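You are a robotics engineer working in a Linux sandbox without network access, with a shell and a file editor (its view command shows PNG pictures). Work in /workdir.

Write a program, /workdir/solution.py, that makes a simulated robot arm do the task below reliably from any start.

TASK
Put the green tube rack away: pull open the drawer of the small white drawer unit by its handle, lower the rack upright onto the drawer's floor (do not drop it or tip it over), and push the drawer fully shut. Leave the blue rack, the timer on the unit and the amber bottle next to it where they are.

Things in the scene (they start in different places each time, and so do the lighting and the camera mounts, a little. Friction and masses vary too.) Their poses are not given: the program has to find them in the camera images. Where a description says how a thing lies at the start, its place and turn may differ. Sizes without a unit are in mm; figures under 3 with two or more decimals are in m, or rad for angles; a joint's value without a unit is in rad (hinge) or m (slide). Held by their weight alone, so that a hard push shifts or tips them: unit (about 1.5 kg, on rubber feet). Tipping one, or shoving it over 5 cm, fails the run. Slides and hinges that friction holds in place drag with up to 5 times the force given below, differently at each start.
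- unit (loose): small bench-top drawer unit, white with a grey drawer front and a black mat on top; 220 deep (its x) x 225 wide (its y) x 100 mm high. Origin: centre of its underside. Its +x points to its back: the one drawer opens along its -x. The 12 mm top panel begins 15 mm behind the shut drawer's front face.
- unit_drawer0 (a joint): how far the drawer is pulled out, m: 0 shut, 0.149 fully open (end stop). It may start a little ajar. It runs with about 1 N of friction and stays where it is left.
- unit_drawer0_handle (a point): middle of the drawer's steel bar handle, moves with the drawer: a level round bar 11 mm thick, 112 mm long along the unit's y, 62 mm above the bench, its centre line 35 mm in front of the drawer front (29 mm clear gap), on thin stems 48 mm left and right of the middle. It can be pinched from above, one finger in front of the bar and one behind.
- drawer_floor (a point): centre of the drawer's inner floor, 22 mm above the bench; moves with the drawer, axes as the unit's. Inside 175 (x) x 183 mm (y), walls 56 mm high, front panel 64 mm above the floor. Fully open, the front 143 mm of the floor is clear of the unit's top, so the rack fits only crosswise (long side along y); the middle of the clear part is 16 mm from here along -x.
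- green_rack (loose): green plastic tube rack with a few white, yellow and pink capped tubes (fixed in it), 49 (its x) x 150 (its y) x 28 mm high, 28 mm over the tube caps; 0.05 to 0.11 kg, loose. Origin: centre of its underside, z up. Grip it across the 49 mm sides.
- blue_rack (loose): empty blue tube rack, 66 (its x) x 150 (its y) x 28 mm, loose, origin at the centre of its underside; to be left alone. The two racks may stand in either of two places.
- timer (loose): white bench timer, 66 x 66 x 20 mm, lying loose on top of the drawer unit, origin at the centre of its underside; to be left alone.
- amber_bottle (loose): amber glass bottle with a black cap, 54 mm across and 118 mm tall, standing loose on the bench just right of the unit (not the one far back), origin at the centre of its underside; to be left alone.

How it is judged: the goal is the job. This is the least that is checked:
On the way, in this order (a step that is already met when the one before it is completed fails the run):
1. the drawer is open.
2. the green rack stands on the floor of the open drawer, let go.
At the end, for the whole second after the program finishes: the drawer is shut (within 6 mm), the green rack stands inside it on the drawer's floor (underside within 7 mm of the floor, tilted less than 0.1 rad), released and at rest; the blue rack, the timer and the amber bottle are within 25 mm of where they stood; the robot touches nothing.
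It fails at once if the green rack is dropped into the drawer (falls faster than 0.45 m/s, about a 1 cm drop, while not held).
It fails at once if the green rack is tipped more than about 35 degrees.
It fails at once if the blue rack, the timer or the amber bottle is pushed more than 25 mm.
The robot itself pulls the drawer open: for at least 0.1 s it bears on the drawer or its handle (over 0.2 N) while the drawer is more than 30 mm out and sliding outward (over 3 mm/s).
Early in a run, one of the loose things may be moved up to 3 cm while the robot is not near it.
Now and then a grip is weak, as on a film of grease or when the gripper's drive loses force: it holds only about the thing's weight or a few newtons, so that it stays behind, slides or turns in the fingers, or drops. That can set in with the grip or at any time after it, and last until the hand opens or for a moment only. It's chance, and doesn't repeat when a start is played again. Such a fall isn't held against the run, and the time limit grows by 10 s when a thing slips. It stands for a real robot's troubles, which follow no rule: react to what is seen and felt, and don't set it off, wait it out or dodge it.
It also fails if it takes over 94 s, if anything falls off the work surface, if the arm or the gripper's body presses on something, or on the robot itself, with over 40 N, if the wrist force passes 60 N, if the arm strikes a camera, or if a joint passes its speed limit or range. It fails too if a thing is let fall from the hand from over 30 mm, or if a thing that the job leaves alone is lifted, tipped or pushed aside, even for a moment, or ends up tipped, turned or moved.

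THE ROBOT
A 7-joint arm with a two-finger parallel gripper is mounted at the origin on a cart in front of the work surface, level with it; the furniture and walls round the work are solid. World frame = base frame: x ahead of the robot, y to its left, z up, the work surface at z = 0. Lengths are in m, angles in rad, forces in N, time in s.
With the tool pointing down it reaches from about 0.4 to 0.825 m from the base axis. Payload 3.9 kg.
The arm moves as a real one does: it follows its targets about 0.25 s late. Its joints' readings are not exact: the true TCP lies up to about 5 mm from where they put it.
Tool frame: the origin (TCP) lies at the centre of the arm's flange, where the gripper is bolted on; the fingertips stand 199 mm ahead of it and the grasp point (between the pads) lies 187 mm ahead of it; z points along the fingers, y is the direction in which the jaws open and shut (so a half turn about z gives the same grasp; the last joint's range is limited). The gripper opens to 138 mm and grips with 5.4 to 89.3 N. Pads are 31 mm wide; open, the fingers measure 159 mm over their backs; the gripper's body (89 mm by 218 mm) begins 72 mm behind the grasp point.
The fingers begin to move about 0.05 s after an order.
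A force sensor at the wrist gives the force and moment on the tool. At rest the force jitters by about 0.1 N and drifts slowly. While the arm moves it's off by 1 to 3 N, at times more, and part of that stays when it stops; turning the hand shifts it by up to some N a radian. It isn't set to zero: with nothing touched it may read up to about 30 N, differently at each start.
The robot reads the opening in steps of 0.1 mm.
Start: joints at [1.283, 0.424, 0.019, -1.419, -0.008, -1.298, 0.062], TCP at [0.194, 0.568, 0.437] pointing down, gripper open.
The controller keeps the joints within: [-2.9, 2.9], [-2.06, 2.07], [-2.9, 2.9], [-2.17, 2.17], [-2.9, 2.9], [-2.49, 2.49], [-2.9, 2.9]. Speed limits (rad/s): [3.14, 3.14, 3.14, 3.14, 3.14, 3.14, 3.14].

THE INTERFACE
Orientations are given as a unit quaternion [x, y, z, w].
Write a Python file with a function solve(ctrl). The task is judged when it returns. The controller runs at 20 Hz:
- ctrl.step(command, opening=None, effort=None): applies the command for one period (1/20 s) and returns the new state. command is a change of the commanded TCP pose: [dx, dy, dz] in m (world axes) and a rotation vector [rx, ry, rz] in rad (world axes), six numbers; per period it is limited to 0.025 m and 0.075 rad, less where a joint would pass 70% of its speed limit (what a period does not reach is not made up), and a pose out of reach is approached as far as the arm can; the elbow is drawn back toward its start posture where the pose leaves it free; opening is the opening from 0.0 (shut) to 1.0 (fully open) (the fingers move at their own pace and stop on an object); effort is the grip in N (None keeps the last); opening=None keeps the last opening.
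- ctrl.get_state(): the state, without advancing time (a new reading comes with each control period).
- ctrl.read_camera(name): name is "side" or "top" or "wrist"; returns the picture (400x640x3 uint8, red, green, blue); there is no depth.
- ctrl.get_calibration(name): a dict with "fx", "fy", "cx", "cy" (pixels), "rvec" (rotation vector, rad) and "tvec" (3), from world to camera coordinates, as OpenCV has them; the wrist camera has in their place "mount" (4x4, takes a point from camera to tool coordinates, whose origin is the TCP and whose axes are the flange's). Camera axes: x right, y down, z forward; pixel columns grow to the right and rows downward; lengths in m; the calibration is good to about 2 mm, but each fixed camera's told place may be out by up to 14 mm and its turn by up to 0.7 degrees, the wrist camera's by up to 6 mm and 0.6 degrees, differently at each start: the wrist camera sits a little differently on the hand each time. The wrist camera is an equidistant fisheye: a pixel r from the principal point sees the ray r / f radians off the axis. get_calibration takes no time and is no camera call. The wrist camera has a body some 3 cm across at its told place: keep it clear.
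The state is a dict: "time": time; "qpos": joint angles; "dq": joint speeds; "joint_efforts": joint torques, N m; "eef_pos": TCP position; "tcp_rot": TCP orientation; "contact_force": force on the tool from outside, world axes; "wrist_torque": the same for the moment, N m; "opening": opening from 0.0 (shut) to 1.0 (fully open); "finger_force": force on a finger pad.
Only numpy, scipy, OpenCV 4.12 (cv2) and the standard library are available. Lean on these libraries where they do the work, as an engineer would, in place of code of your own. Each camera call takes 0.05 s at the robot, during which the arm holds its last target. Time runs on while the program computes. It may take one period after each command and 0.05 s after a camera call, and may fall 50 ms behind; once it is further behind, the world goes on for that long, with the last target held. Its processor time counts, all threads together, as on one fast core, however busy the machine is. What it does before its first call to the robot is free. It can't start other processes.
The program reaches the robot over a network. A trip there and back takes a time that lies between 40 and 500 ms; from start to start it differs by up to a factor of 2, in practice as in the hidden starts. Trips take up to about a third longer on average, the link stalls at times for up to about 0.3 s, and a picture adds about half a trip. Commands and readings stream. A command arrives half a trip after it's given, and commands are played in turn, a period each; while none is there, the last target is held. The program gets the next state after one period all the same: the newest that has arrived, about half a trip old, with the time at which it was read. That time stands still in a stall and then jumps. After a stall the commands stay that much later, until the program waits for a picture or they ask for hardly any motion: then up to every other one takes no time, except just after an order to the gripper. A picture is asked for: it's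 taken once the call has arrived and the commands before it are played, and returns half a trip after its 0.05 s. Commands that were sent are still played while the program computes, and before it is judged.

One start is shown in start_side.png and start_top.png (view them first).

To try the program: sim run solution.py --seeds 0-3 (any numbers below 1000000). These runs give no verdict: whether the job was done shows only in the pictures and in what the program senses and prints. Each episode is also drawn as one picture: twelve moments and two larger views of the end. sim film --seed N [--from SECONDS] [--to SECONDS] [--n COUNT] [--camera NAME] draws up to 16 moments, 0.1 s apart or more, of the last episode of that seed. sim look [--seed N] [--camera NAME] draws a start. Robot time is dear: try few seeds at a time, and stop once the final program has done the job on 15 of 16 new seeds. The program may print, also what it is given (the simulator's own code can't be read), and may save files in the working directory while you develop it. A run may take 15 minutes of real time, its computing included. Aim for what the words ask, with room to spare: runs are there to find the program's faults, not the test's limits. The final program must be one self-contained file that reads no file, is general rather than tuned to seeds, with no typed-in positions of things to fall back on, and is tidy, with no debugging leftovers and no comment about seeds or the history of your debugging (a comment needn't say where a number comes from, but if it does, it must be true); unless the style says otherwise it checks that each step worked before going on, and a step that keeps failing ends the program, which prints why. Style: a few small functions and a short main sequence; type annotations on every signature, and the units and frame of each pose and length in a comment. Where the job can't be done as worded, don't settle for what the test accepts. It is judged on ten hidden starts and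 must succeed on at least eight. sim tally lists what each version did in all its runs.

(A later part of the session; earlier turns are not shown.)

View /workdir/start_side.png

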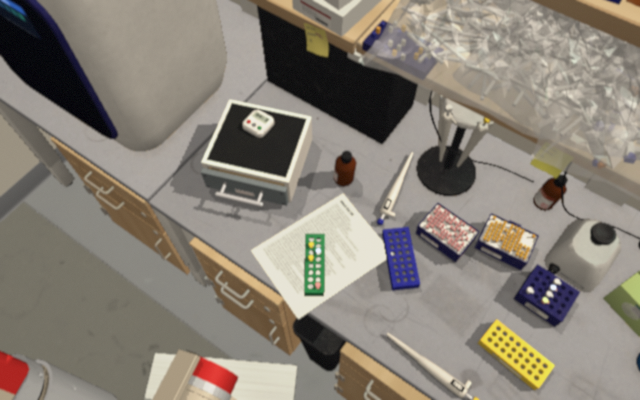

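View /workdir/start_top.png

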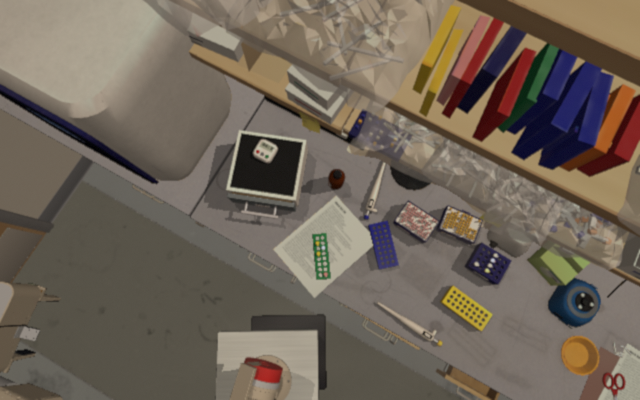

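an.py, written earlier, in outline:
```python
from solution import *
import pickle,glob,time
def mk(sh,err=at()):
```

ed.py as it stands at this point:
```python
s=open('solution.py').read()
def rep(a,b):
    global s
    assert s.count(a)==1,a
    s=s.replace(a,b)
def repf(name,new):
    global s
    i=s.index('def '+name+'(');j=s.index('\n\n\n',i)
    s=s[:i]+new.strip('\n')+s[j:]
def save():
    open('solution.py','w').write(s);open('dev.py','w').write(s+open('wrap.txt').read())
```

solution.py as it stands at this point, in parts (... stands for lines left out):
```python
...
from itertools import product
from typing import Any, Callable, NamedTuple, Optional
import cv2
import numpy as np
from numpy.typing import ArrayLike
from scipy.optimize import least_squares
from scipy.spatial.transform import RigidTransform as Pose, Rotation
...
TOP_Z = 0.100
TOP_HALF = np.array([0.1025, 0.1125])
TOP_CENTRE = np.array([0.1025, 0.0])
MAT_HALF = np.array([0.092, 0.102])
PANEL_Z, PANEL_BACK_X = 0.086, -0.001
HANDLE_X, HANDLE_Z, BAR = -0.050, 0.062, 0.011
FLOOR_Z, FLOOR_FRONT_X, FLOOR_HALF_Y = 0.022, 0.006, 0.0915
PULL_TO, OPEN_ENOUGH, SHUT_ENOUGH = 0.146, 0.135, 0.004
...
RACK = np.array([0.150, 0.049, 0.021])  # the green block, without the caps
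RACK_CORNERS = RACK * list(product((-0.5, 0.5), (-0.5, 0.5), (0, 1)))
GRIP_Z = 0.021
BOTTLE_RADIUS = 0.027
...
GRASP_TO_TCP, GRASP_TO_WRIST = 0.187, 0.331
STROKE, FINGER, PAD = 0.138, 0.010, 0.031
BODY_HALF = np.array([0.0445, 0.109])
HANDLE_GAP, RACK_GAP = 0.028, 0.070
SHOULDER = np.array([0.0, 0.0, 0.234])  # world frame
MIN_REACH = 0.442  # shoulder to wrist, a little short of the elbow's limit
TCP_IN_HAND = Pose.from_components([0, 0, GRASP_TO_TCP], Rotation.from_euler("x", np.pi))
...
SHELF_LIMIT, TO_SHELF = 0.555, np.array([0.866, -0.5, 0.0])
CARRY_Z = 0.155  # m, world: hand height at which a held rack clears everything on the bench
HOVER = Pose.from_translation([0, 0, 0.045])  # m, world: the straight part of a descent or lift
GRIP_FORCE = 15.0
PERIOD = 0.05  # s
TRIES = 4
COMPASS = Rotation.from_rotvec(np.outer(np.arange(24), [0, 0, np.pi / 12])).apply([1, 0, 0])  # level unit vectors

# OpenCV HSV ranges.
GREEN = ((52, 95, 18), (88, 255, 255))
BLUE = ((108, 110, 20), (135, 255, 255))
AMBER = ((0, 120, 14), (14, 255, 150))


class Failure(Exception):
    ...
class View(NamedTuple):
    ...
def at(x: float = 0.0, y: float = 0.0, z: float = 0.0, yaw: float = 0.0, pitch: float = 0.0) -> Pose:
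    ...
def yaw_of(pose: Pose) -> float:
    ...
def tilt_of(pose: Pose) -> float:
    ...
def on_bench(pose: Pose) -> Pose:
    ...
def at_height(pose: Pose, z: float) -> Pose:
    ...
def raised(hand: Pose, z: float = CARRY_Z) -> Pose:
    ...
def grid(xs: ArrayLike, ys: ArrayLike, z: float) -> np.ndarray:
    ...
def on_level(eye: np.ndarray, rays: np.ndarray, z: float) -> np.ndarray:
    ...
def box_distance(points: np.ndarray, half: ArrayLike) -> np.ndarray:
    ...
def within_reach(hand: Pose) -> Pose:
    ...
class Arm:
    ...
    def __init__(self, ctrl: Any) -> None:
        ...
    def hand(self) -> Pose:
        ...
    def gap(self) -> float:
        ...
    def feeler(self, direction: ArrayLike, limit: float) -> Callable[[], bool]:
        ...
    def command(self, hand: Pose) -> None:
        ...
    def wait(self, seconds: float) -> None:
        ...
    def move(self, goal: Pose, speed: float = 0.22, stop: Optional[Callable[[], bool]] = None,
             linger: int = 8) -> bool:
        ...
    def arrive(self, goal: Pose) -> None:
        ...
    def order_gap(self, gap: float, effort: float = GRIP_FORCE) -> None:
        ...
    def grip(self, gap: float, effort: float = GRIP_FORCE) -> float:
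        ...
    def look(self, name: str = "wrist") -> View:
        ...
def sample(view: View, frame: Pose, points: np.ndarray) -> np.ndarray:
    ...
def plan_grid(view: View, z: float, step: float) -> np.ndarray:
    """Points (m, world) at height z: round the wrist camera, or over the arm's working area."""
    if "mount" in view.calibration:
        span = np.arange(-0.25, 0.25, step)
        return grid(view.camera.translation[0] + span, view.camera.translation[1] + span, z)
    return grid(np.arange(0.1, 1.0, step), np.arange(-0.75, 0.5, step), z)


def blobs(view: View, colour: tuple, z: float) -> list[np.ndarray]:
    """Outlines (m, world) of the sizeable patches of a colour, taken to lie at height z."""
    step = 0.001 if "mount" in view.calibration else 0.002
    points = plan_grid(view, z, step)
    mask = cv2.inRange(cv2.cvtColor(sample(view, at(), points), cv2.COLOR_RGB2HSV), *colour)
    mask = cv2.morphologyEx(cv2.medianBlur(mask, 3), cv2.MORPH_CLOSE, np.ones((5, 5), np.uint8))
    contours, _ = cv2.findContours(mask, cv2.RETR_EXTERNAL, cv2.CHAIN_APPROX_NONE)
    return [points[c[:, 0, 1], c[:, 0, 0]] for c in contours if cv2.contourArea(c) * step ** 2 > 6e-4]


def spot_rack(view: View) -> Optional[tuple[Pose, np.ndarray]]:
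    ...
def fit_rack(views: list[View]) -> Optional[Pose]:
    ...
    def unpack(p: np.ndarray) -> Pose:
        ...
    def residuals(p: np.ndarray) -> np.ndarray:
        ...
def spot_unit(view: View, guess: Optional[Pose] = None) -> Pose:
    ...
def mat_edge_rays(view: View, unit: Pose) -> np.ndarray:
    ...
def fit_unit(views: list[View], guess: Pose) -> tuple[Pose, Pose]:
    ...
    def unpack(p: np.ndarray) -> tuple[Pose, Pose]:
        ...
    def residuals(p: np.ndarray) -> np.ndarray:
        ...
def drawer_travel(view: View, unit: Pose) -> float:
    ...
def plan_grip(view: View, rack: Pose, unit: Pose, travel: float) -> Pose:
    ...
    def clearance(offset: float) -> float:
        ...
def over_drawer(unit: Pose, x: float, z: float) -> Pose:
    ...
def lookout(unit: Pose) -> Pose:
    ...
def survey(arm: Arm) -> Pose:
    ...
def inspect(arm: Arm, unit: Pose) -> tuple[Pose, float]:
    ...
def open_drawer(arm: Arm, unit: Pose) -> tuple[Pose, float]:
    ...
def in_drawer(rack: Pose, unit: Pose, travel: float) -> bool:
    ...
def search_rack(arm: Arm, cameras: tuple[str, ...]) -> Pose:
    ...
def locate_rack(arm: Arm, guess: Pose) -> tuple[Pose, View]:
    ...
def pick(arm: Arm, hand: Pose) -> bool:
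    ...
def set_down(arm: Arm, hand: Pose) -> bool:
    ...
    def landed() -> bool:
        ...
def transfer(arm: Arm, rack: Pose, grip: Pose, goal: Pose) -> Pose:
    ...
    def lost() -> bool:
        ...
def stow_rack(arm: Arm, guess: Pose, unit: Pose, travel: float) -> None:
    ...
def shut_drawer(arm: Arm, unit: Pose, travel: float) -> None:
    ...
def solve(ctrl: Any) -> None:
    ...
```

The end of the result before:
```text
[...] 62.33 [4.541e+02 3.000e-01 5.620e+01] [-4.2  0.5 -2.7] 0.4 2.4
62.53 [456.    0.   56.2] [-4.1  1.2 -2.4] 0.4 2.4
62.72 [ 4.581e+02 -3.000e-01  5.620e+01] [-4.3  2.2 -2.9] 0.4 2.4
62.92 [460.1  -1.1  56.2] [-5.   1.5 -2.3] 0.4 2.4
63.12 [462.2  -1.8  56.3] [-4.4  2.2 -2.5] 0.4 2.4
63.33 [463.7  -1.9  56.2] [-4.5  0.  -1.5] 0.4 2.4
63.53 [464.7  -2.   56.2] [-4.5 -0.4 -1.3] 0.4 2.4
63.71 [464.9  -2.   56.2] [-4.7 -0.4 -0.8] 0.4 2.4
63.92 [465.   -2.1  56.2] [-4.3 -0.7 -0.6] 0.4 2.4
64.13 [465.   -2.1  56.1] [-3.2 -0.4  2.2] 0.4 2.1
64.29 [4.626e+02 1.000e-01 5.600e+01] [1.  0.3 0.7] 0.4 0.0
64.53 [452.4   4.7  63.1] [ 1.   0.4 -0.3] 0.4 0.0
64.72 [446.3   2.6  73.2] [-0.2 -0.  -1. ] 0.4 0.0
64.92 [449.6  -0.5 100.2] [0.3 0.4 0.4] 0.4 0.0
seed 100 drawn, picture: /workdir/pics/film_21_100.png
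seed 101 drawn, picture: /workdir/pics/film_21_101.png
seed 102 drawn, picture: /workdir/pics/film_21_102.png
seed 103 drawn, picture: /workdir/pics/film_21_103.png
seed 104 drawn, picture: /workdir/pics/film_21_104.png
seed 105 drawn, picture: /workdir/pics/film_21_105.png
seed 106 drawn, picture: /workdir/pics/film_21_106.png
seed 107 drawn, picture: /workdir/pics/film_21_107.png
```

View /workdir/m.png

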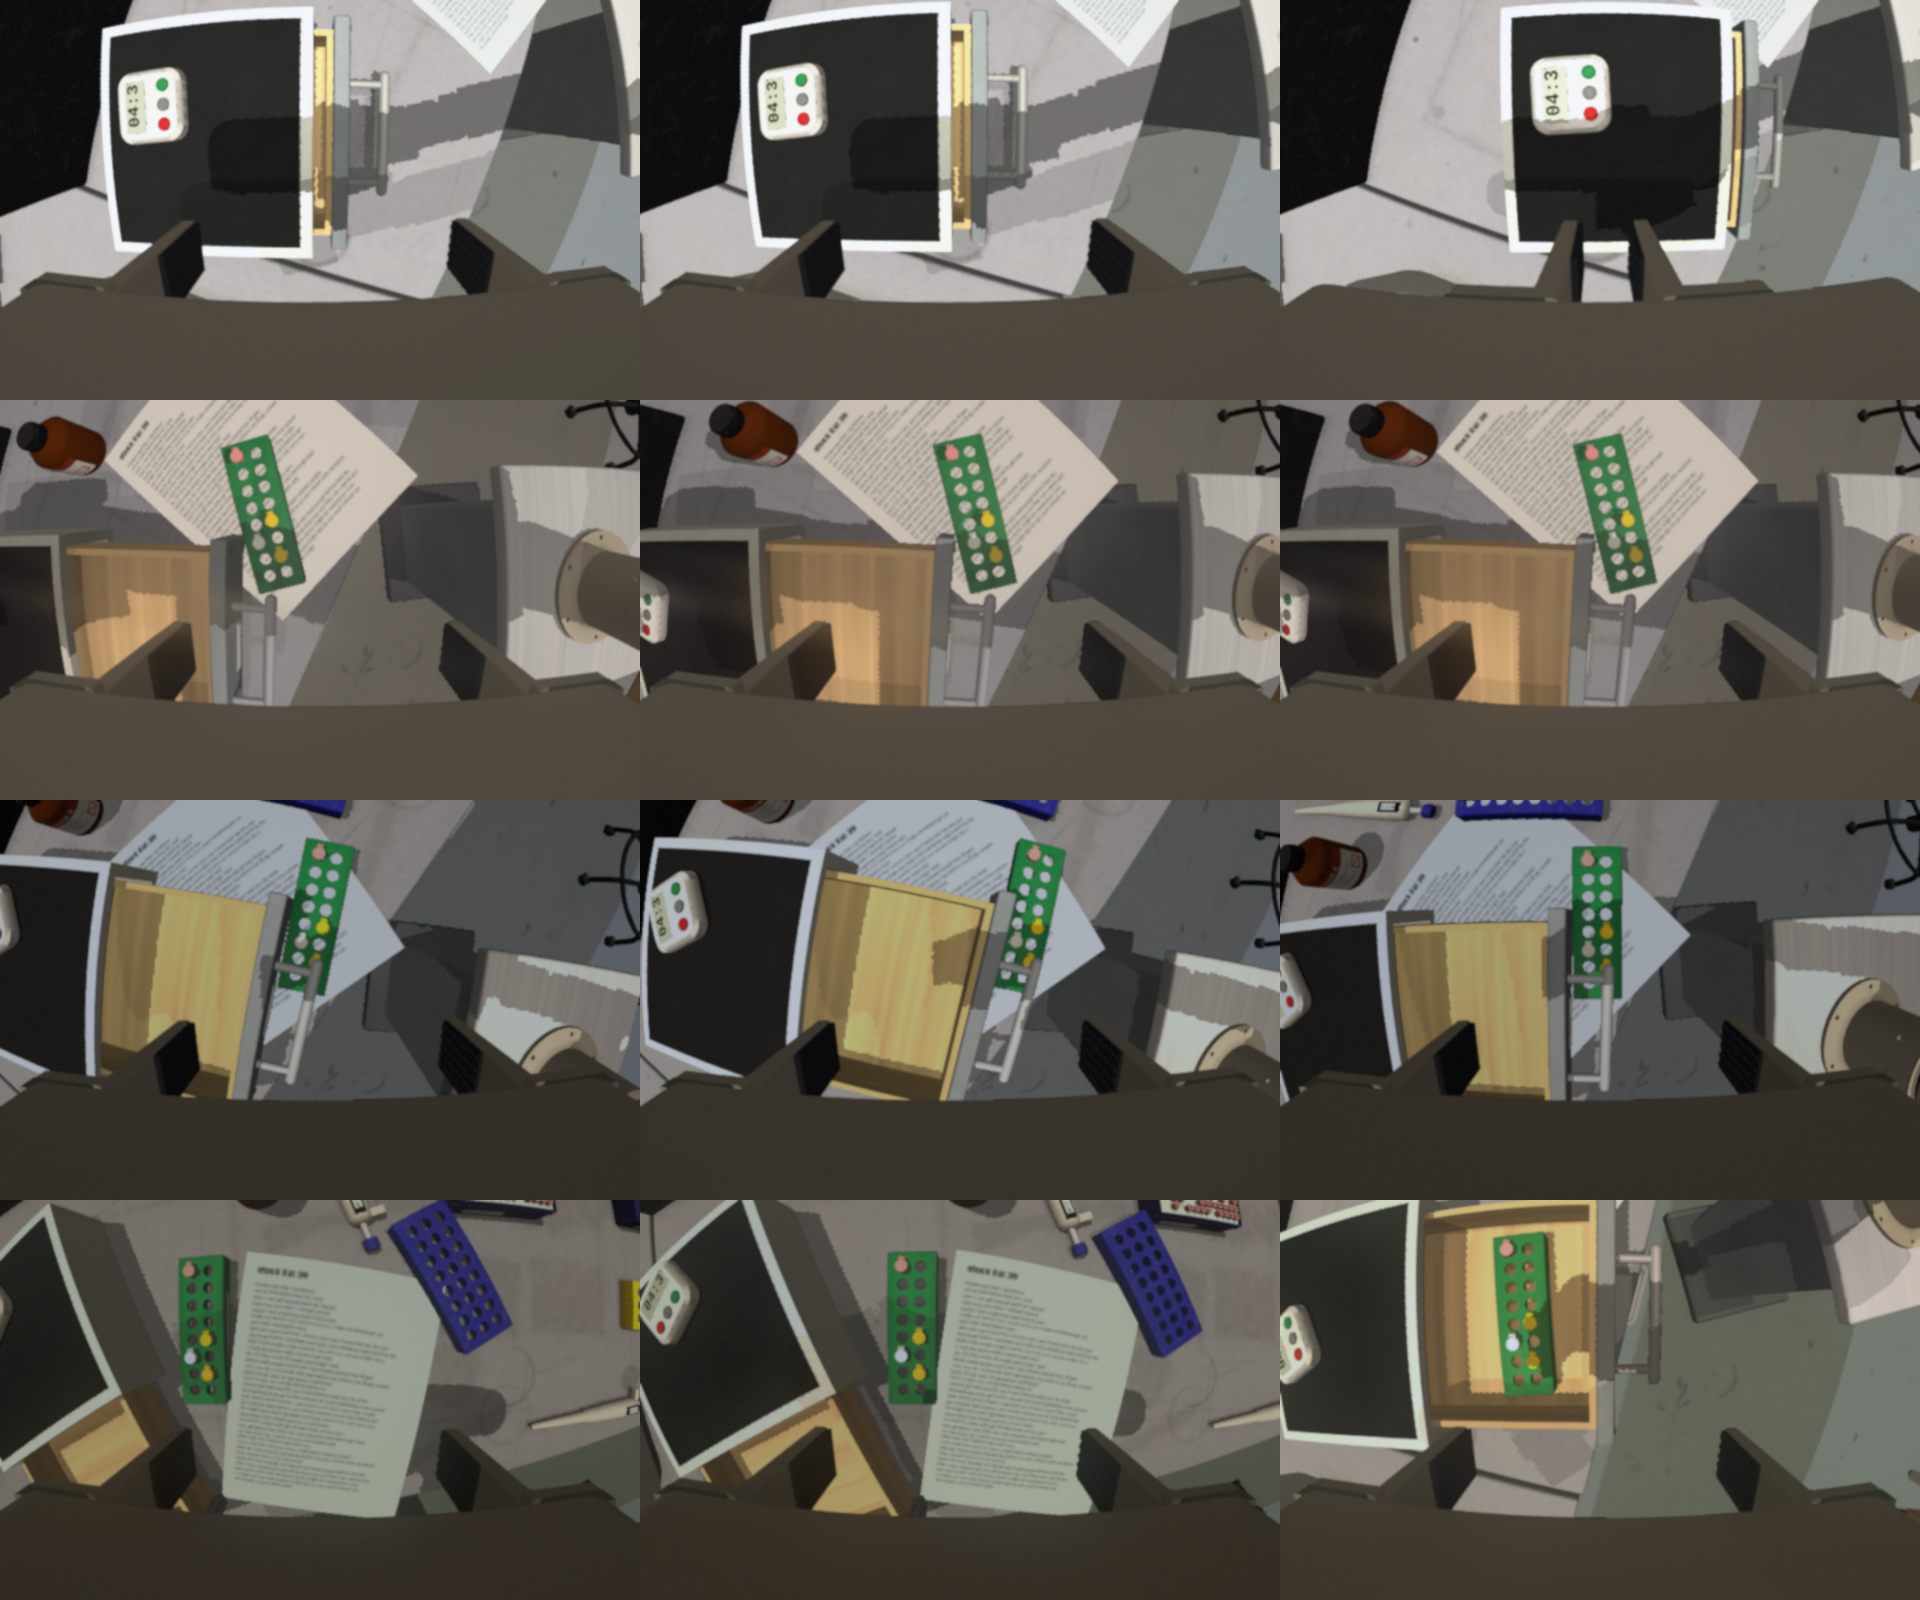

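```bash
cd /workdir; for s in $(seq 47 99); do sim look --seed $s --camera top; done | awk '{print $2}' >> l.txt; python3 - <<'E'
from an import *
sh=pickle.load(open(sorted(glob.glob('data/p_*'))[1],'rb'))[1]
v0=mk(sh[0]);fs=[f'pics/look_{i}.png' for i in range(1,7)]+open('l.txt').read().split()
V=[(i+1,v0._replace(image=cv2.imread(fn)[...,::-1].copy())) for i,fn in enumerate(fs)]
for n in ('218286','231062'):
    sh=pickle.load(open(f'data/r_{n}.pkl','rb'))[1];V.append((n,mk(sh[0])))
for i,v in V:
    u=spot_unit(v);r,o=spot_rack(v);Z=(u*at(-.082)).inv()
    g=box_distance(Z.apply(o),[.082,.11]).min();b=min(box_distance(Z.apply(b),[.082,.11]).min() for b in blobs(v,BLUE,.028))
    if min(g,b)<.03:print(i,'green %.3f blue %.3f'%(g,b))
sh=pickle.load(open(f'data/r_218286.pkl','rb'))[1];T=[]
for i in (6,7):
    v=mk(sh[i]);o=sample(v,at(),plan_grid(v,.021,.001));m=cv2.inRange(cv2.cvtColor(o,cv2.COLOR_RGB2HSV),*GREEN);T+=[o,cv2.cvtColor(m,8)]
    print([cv2.minAreaRect(np.float32(b[:,:2])) for b in blobs(v,GREEN,.021)])
cv2.imwrite('m.png',np.hstack(T)[...,::-1])
E
```

View /workdir/m.png

```text
3 green 0.005 blue 0.213
5 green 0.023 blue 0.242
Traceback (most recent call last):
  File "<stdin>", line 8, in <module>
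TypeError: cannot unpack non-iterable NoneType object
```

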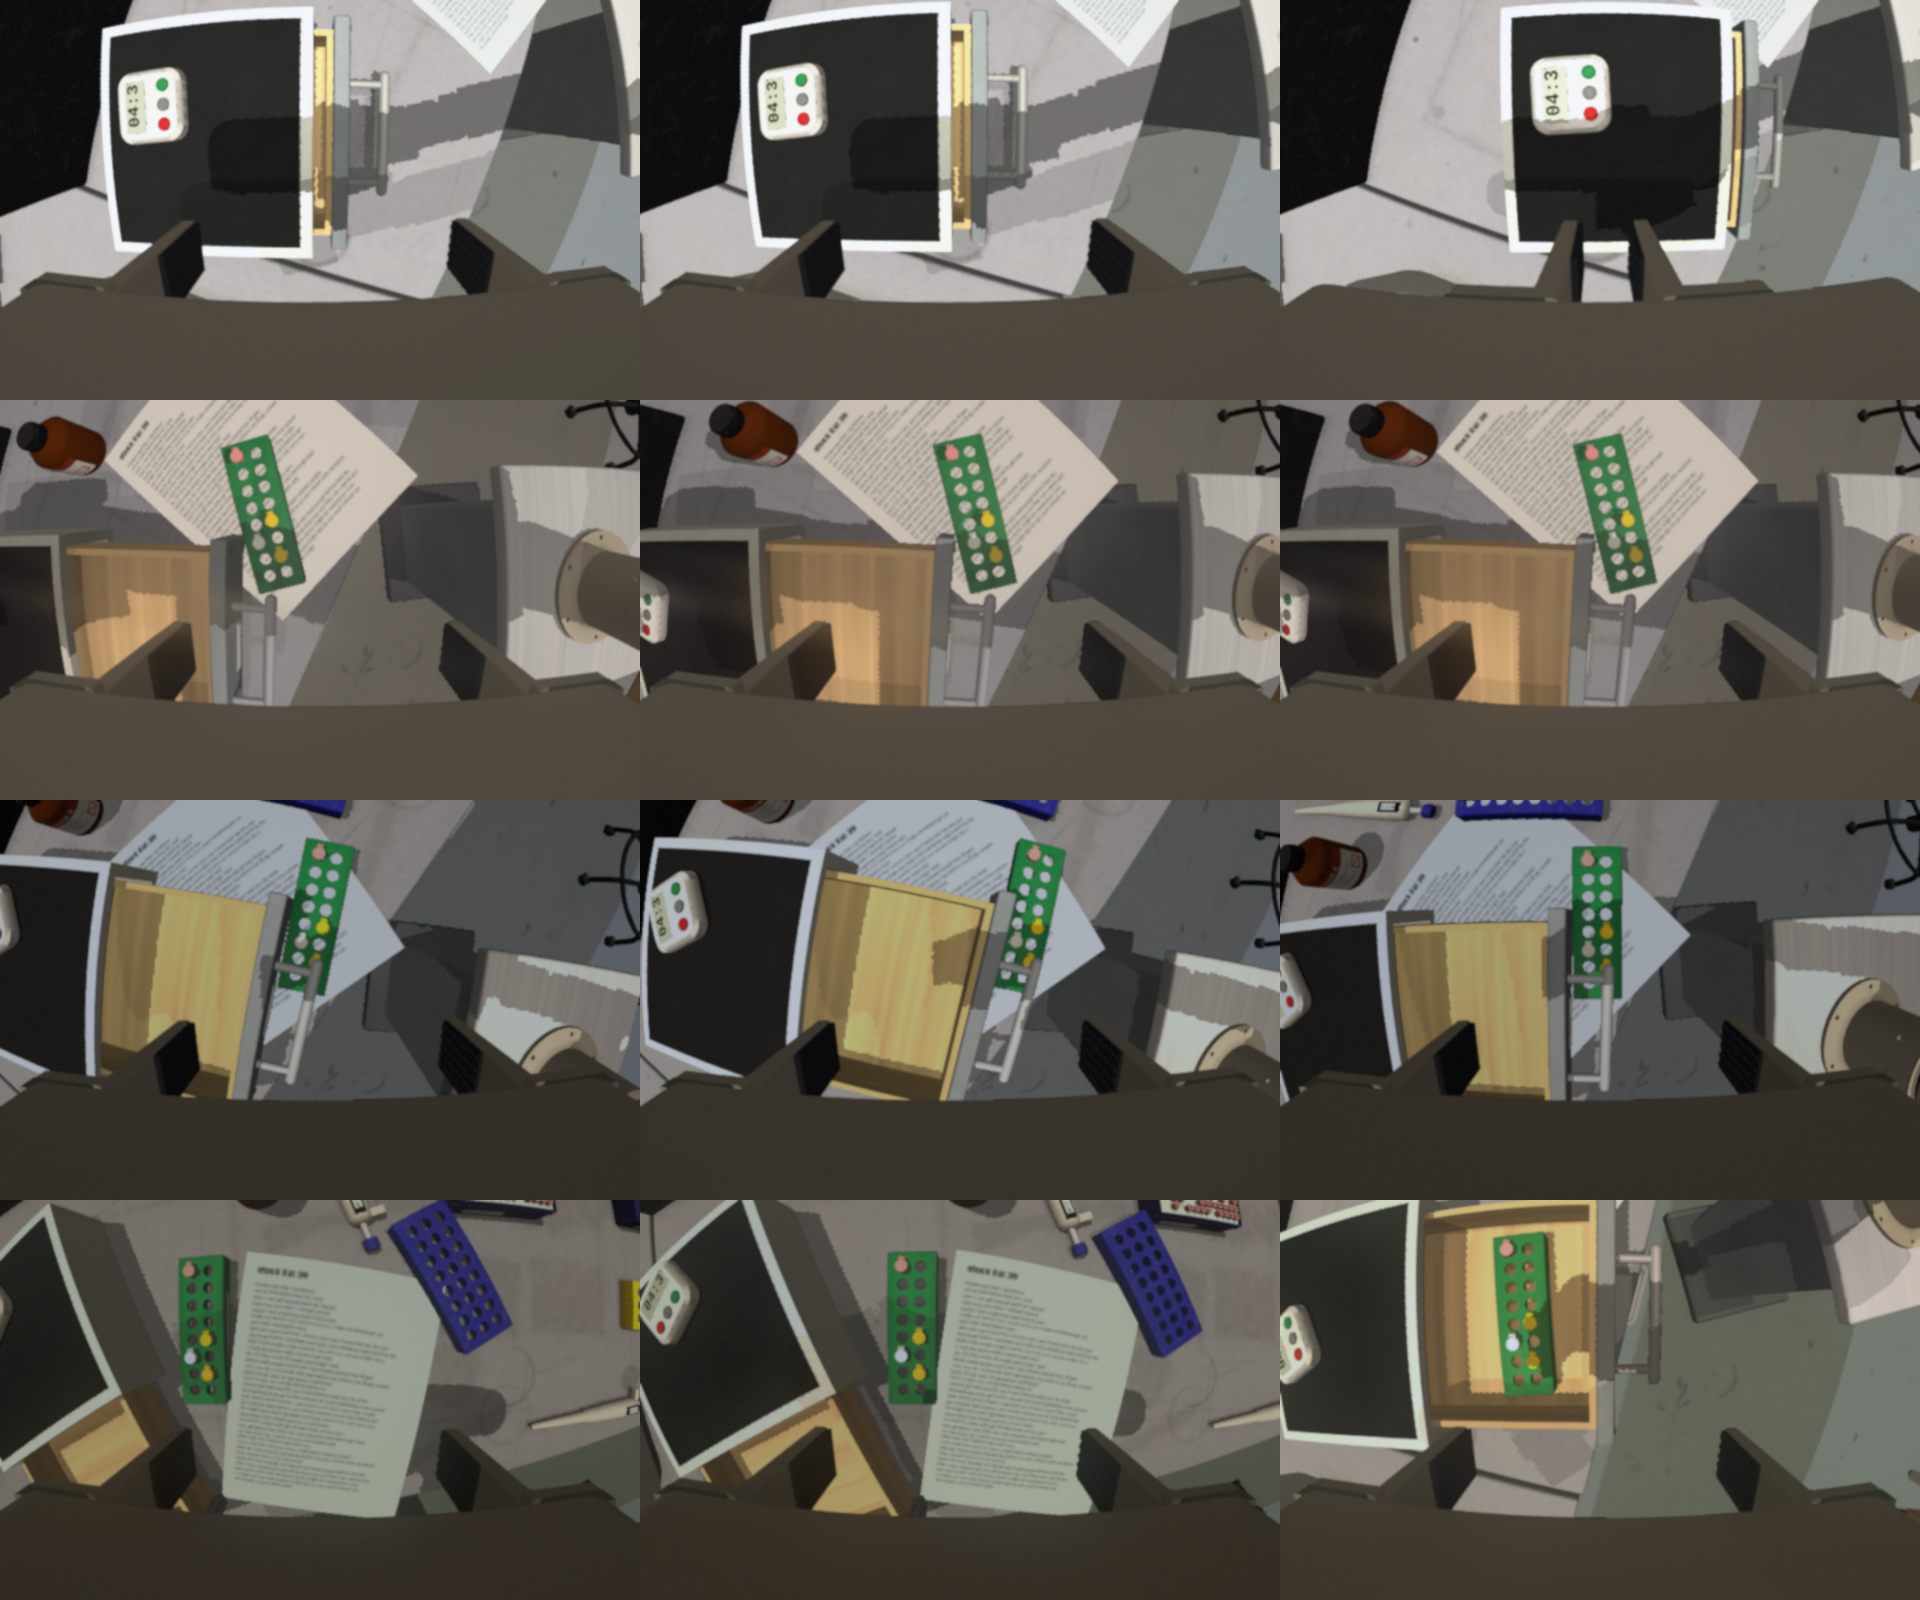

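```bash
cd /workdir; cat > a4.py <<'E'
from an import *
sh=pickle.load(open(sorted(glob.glob('data/p_*'))[1],'rb'))[1]
v0=mk(sh[0]);fs=[f'pics/look_{i}.png' for i in range(1,7)]+open('l.txt').read().split()
V=[(i+1,v0._replace(image=cv2.imread(fn)[...,::-1].copy())) for i,fn in enumerate(fs)]
for n in ('218286','231062'):
    sh=pickle.load(open(f'data/r_{n}.pkl','rb'))[1];V.append((n,mk(sh[0])))
bad=[]
for i,v in V:
    u=spot_unit(v);s=spot_rack(v)
    if s is None or abs(np.sort(cv2.minAreaRect(np.float32(s[1][:,:2]))[1])-[.049,.15]).max()>.015: print(i,'BAD',s is None);bad.append(v);continue
    r,o=s;Z=(u*at(-.082)).inv()
    g=box_distance(Z.apply(o),[.082,.11]).min();b=min(box_distance(Z.apply(b),[.082,.11]).min() for b in blobs(v,BLUE,.028))
    if min(g,b)<.03:print(i,'green %.3f blue %.3f'%(g,b))
sh=pickle.load(open(f'data/r_218286.pkl','rb'))[1];T=[]
for v in [mk(sh[6]),mk(sh[7])]+bad[:2]:
    o=sample(v,at(),grid(np.arange(500)*.001+.2,np.arange(500)*.001-.45,.021));m=cv2.inRange(cv2.cvtColor(o,cv2.COLOR_RGB2HSV),*GREEN);T+=[np.vstack([o,cv2.cvtColor(m,8)])]
cv2.imwrite('m.png',np.hstack(T)[...,::-1])
E
python3 a4.py
```

View /workdir/m.png

```text
3 green 0.005 blue 0.213
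5 green 0.023 blue 0.242
17 BAD True
20 green 0.013 blue 0.217
25 BAD False
38 green 0.275 blue 0.027
41 BAD False
56 green -0.071 blue 0.128
57 green -0.001 blue 0.235
58 BAD True
68 green -0.043 blue 0.217
71 BAD True
72 BAD True
73 green -0.004 blue 0.214
79 BAD True
82 green 0.019 blue 0.249
83 BAD False
85 BAD True
Traceback (most recent call last):
  File "/workdir/a4.py", line 12, in <module>
    g=box_distance(Z.apply(o),[.082,.11]).min();b=min(box_distance(Z.apply(b),[.082,.11]).min() for b in blobs(v,BLUE,.028))
                                                  ~~~^^^^^^^^^^^^^^^^^^^^^^^^^^^^^^^^^^^^^^^^^^^^^^^^^^^^^^^^^^^^^^^^^^^^^^^
ValueError: min() iterable argument is empty
```

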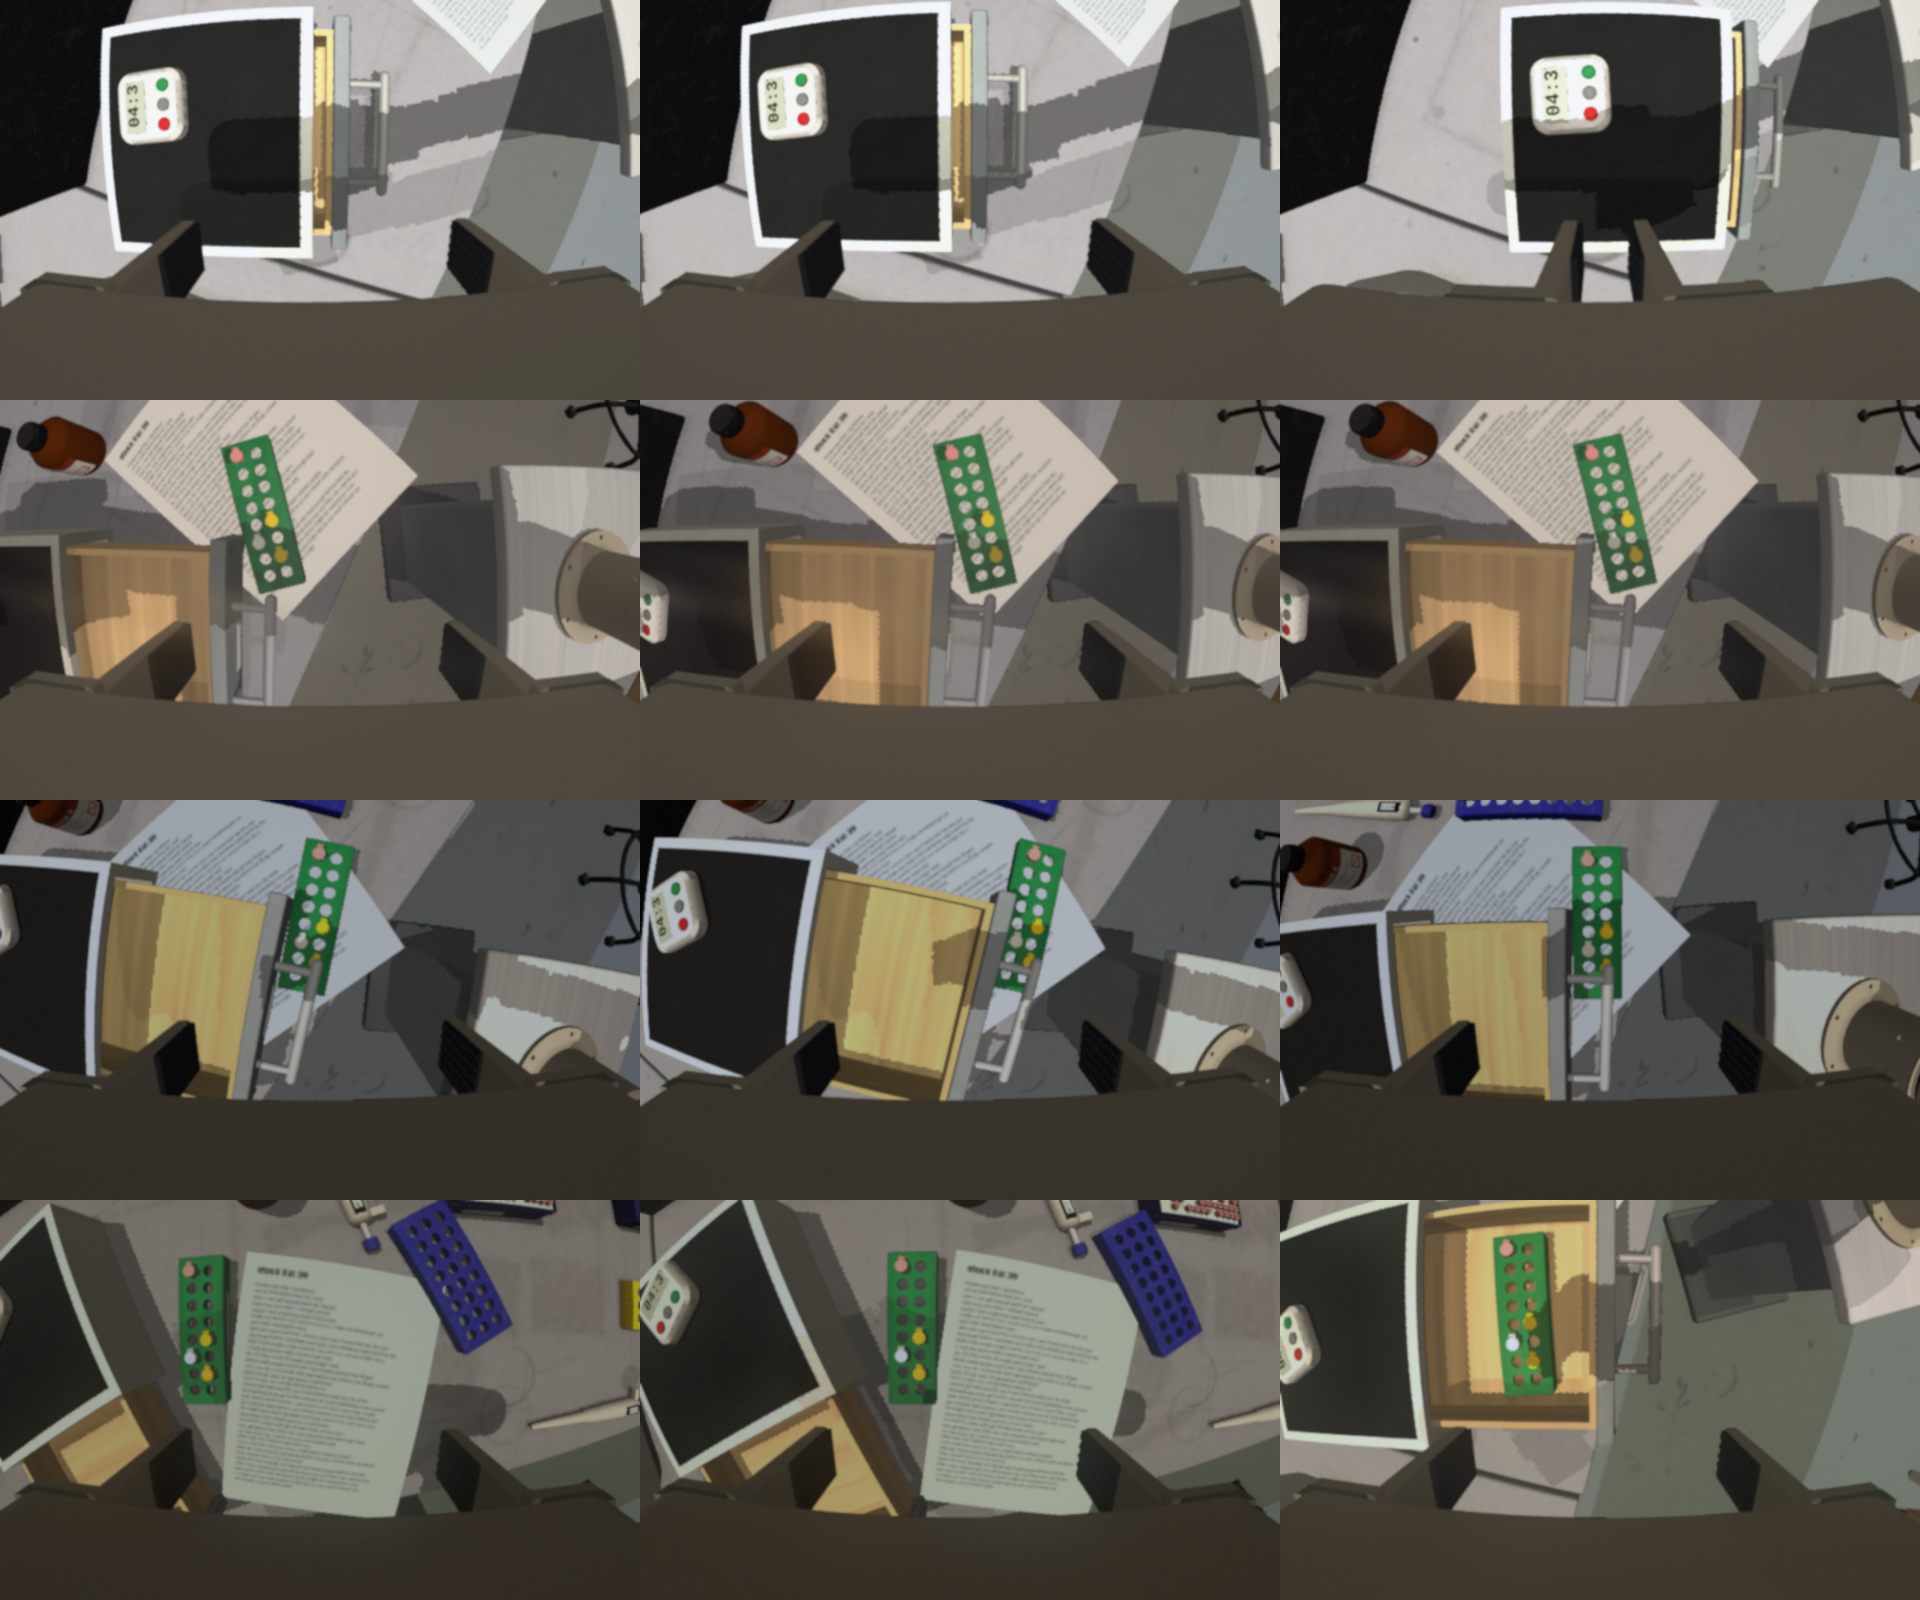

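```bash
cd /workdir; python3 - <<'E'
from ed import *
import ed
i=ed.s.index('# OpenCV HSV');j=ed.s.index('\n\n\n',i)
rep(ed.s[i:j],'''# Colours: the leading channel of (red, green, blue) and the share by which it leads the others.
AMBER, GREEN, BLUE = (0, 0.25), (1, 0.13), (2, 0.2)''')
rep('def blobs(','''def colour_mask(image: np.ndarray, colour: tuple[int, float]) -> np.ndarray:
    """255 where the picture has the colour once the light's tint is taken out, else 0."""
    channel, share = colour
    some = image[::8, ::8].reshape(-1, 3) + 1.0
    some = some[some.min(axis=1) >= np.median(some.min(axis=1))]
    tint = np.clip(np.median(some / some.mean(axis=1, keepdims=True), axis=0), 0.9, 1.1)
    planes = list(cv2.split(image / np.float32(tint)))
    own = planes.pop(channel)
    return np.uint8(255) * (own - np.maximum(*planes) > share * (own + 20))


def blobs(''')
rep('colour: tuple, z','colour: tuple[int, float], z')
rep('''    mask = cv2.inRange(cv2.cvtColor(sample(view, at(), points), cv2.COLOR_RGB2HSV), *colour)
''','''    mask = np.uint8(sample(view._replace(image=colour_mask(view.image, colour)), at(), points) > 127)
''')
save()
E
cat > a4.py <<'E'
from an import *
sh=pickle.load(open(sorted(glob.glob('data/p_*'))[1],'rb'))[1]
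v0=mk(sh[0]);fs=[f'pics/look_{i}.png' for i in range(1,7)]+open('l.txt').read().split()
V=[(i+1,v0._replace(image=cv2.imread(fn)[...,::-1].copy())) for i,fn in enumerate(fs)]
for n in ('218286','231062'):
    sh=pickle.load(open(f'data/r_{n}.pkl','rb'))[1];V.append((n,mk(sh[0])))
def paint(im):
    o=im//2
    for c in (AMBER,GREEN,BLUE):o[colour_mask(im,c)>0,c[0]]=255
    return o
if __name__=='__main__':
  for i,v in V:
    u=spot_unit(v);s=spot_rack(v)
    if s is None or abs(np.sort(cv2.minAreaRect(np.float32(s[1][:,:2]))[1])-[.049,.15]).max()>.008: print(i,'BAD',s is None);continue
    r,o=s;Z=(u*at(-.082)).inv()
    if min(abs(np.sort(cv2.minAreaRect(np.float32(b[:,:2]))[1])-[.066,.15]).max() for b in blobs(v,BLUE,.028))>.012:print(i,'blue bad')
    g=box_distance(Z.apply(o),[.082,.11]).min();b=min(box_distance(Z.apply(b),[.082,.11]).min() for b in blobs(v,BLUE,.028))
    if min(g,b)<.03:print(i,'green %.3f blue %.3f'%(g,b))
  T=[]
  for fn in sorted(glob.glob('data/r_*')):
    sh=pickle.load(open(fn,'rb'))[1]
    if len(sh)<9:continue
    u,e=fit_unit([mk(sh[2]),mk(sh[3])],spot_unit(mk(sh[1])));k=7 if '183556' in fn else 6;print(fn)
    fit_rack([mk(sh[k],e),mk(sh[k+1],e)])
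    if '183556' not in fn: fit_rack([mk(sh[-4],e),mk(sh[-3],e)])
    T.append(cv2.resize(paint(sh[k+1][1]),None,fx=.75,fy=.75))
  T+=[cv2.resize(paint(V[i-1][1].image),None,fx=.75,fy=.75) for i in (17,25,58,71,72,79,85,4)]
  cv2.imwrite('m.png',np.vstack([np.hstack(T[i:i+4]) for i in range(0,20,4)])[...,::-1])
E
python3 a4.py
```

View /workdir/m.png

```text
3 blue bad
3 green 0.004 blue 0.210
5 green 0.021 blue 0.237
6 blue bad
20 green 0.009 blue 0.213
34 blue bad
35 blue bad
38 green 0.273 blue 0.024
39 blue bad
46 blue bad
56 blue bad
56 green -0.073 blue 0.111
57 green -0.003 blue 0.233
58 green 0.018 blue 0.265
60 green 0.169 blue 0.022
63 green 0.021 blue 0.249
68 green -0.045 blue 0.214
71 green -0.048 blue 0.157
73 green -0.006 blue 0.213
75 blue bad
78 blue bad
79 green -0.049 blue 0.240
82 blue bad
82 green 0.017 blue 0.247
91 green 0.006 blue 0.229
95 blue bad
95 green -0.025 blue 0.255
96 green 0.011 blue 0.250
99 green 0.025 blue 0.214
218286 blue bad
218286 green -0.024 blue 0.215
231062 green -0.065 blue 0.091
data/r_149281.pkl
DBG fit [ 0.3304 -0.4244  0.0038] [ 0.098 -0.011  0.004] -1.61 0.00049
DBG fit [ 0.497  -0.0653  0.0245] [0.057 0.033 0.001] -1.8 0.00053
data/r_153777.pkl
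DBG fit [ 0.4673 -0.3055  0.0027] [ 0.061 -0.01   0.009] -1.9 0.00055
DBG fit [ 0.5461 -0.0336  0.024 ] [0.051 0.023 0.006] -1.78 0.00079
data/r_154637.pkl
DBG fit [ 4.345e-01 -2.579e-01 -3.000e-04] [-0.071 -0.011 -0.006] -1.36 0.00059
DBG fit [ 0.4584 -0.0389  0.0237] [ 0.042 -0.01   0.005] -1.81 0.0007
data/r_173068.pkl
DBG fit [ 0.5862 -0.2014  0.0031] [0.006 0.017 0.016] -2.22 0.00052
DBG fit [0.4452 0.0613 0.0257] [ 0.059  0.031 -0.005] -1.85 0.00076
data/r_174888.pkl
DBG fit [ 0.4547 -0.367   0.0037] [ 0.041 -0.073  0.   ] -0.14 0.00047
DBG fit [ 0.4542 -0.3682  0.0039] [-0.007  0.011  0.008] -0.15 0.00048
data/r_175074.pkl
DBG fit [ 5.239e-01 -1.833e-01  3.000e-04] [-0.022  0.025 -0.014] -0.12 0.00056
DBG fit [ 0.5429 -0.0103  0.0235] [0.068 0.006 0.01 ] -1.75 0.00064
data/r_176853.pkl
DBG fit [ 0.5632 -0.1411  0.0022] [ 0.139  0.    -0.01 ] -0.73 0.00068
DBG fit [0.5164 0.0584 0.0238] [ 0.09   0.013 -0.004] -1.81 0.00065
data/r_183556.pkl
DBG fit [ 0.4249 -0.4     0.0011] [ 0.098 -0.007 -0.015] -2.19 0.0007
data/r_211102.pkl
DBG fit [ 0.5655 -0.1417  0.0006] [ 0.092  0.001 -0.004] 0.11 0.00054
DBG fit [0.4596 0.0541 0.0231] [ 0.075 -0.002 -0.004] -1.71 0.00081
data/r_218286.pkl
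DBG fit [ 0.4137 -0.1284 -0.0018] [ 0.038 -0.013  0.004] -1.46 0.00063
DBG fit [ 0.4149 -0.1287 -0.0024] [ 0.092 -0.078  0.003] -1.46 0.00096
data/r_225054.pkl
DBG fit [ 3.636e-01 -2.160e-01  3.000e-04] [ 0.069 -0.004  0.006] -1.88 0.00059
DBG fit [ 0.5188 -0.0232  0.0243] [ 0.034 -0.002 -0.004] -1.77 0.00058
data/r_231062.pkl
DBG fit [ 0.3441 -0.1825 -0.019 ] [-0.042 -0.458  0.054] -1.69 0.00454
DBG fit [ 0.3469 -0.176  -0.0087] [-0.006 -0.146  0.042] -1.69 0.00247
data/r_234889.pkl
DBG fit [ 0.4282 -0.2198  0.0005] [-0.108 -0.014 -0.01 ] -0.77 0.00065
DBG fit [ 0.5974 -0.161  -0.518 ] [-0.149 -0.241  0.581] -1.78 0.04349
```

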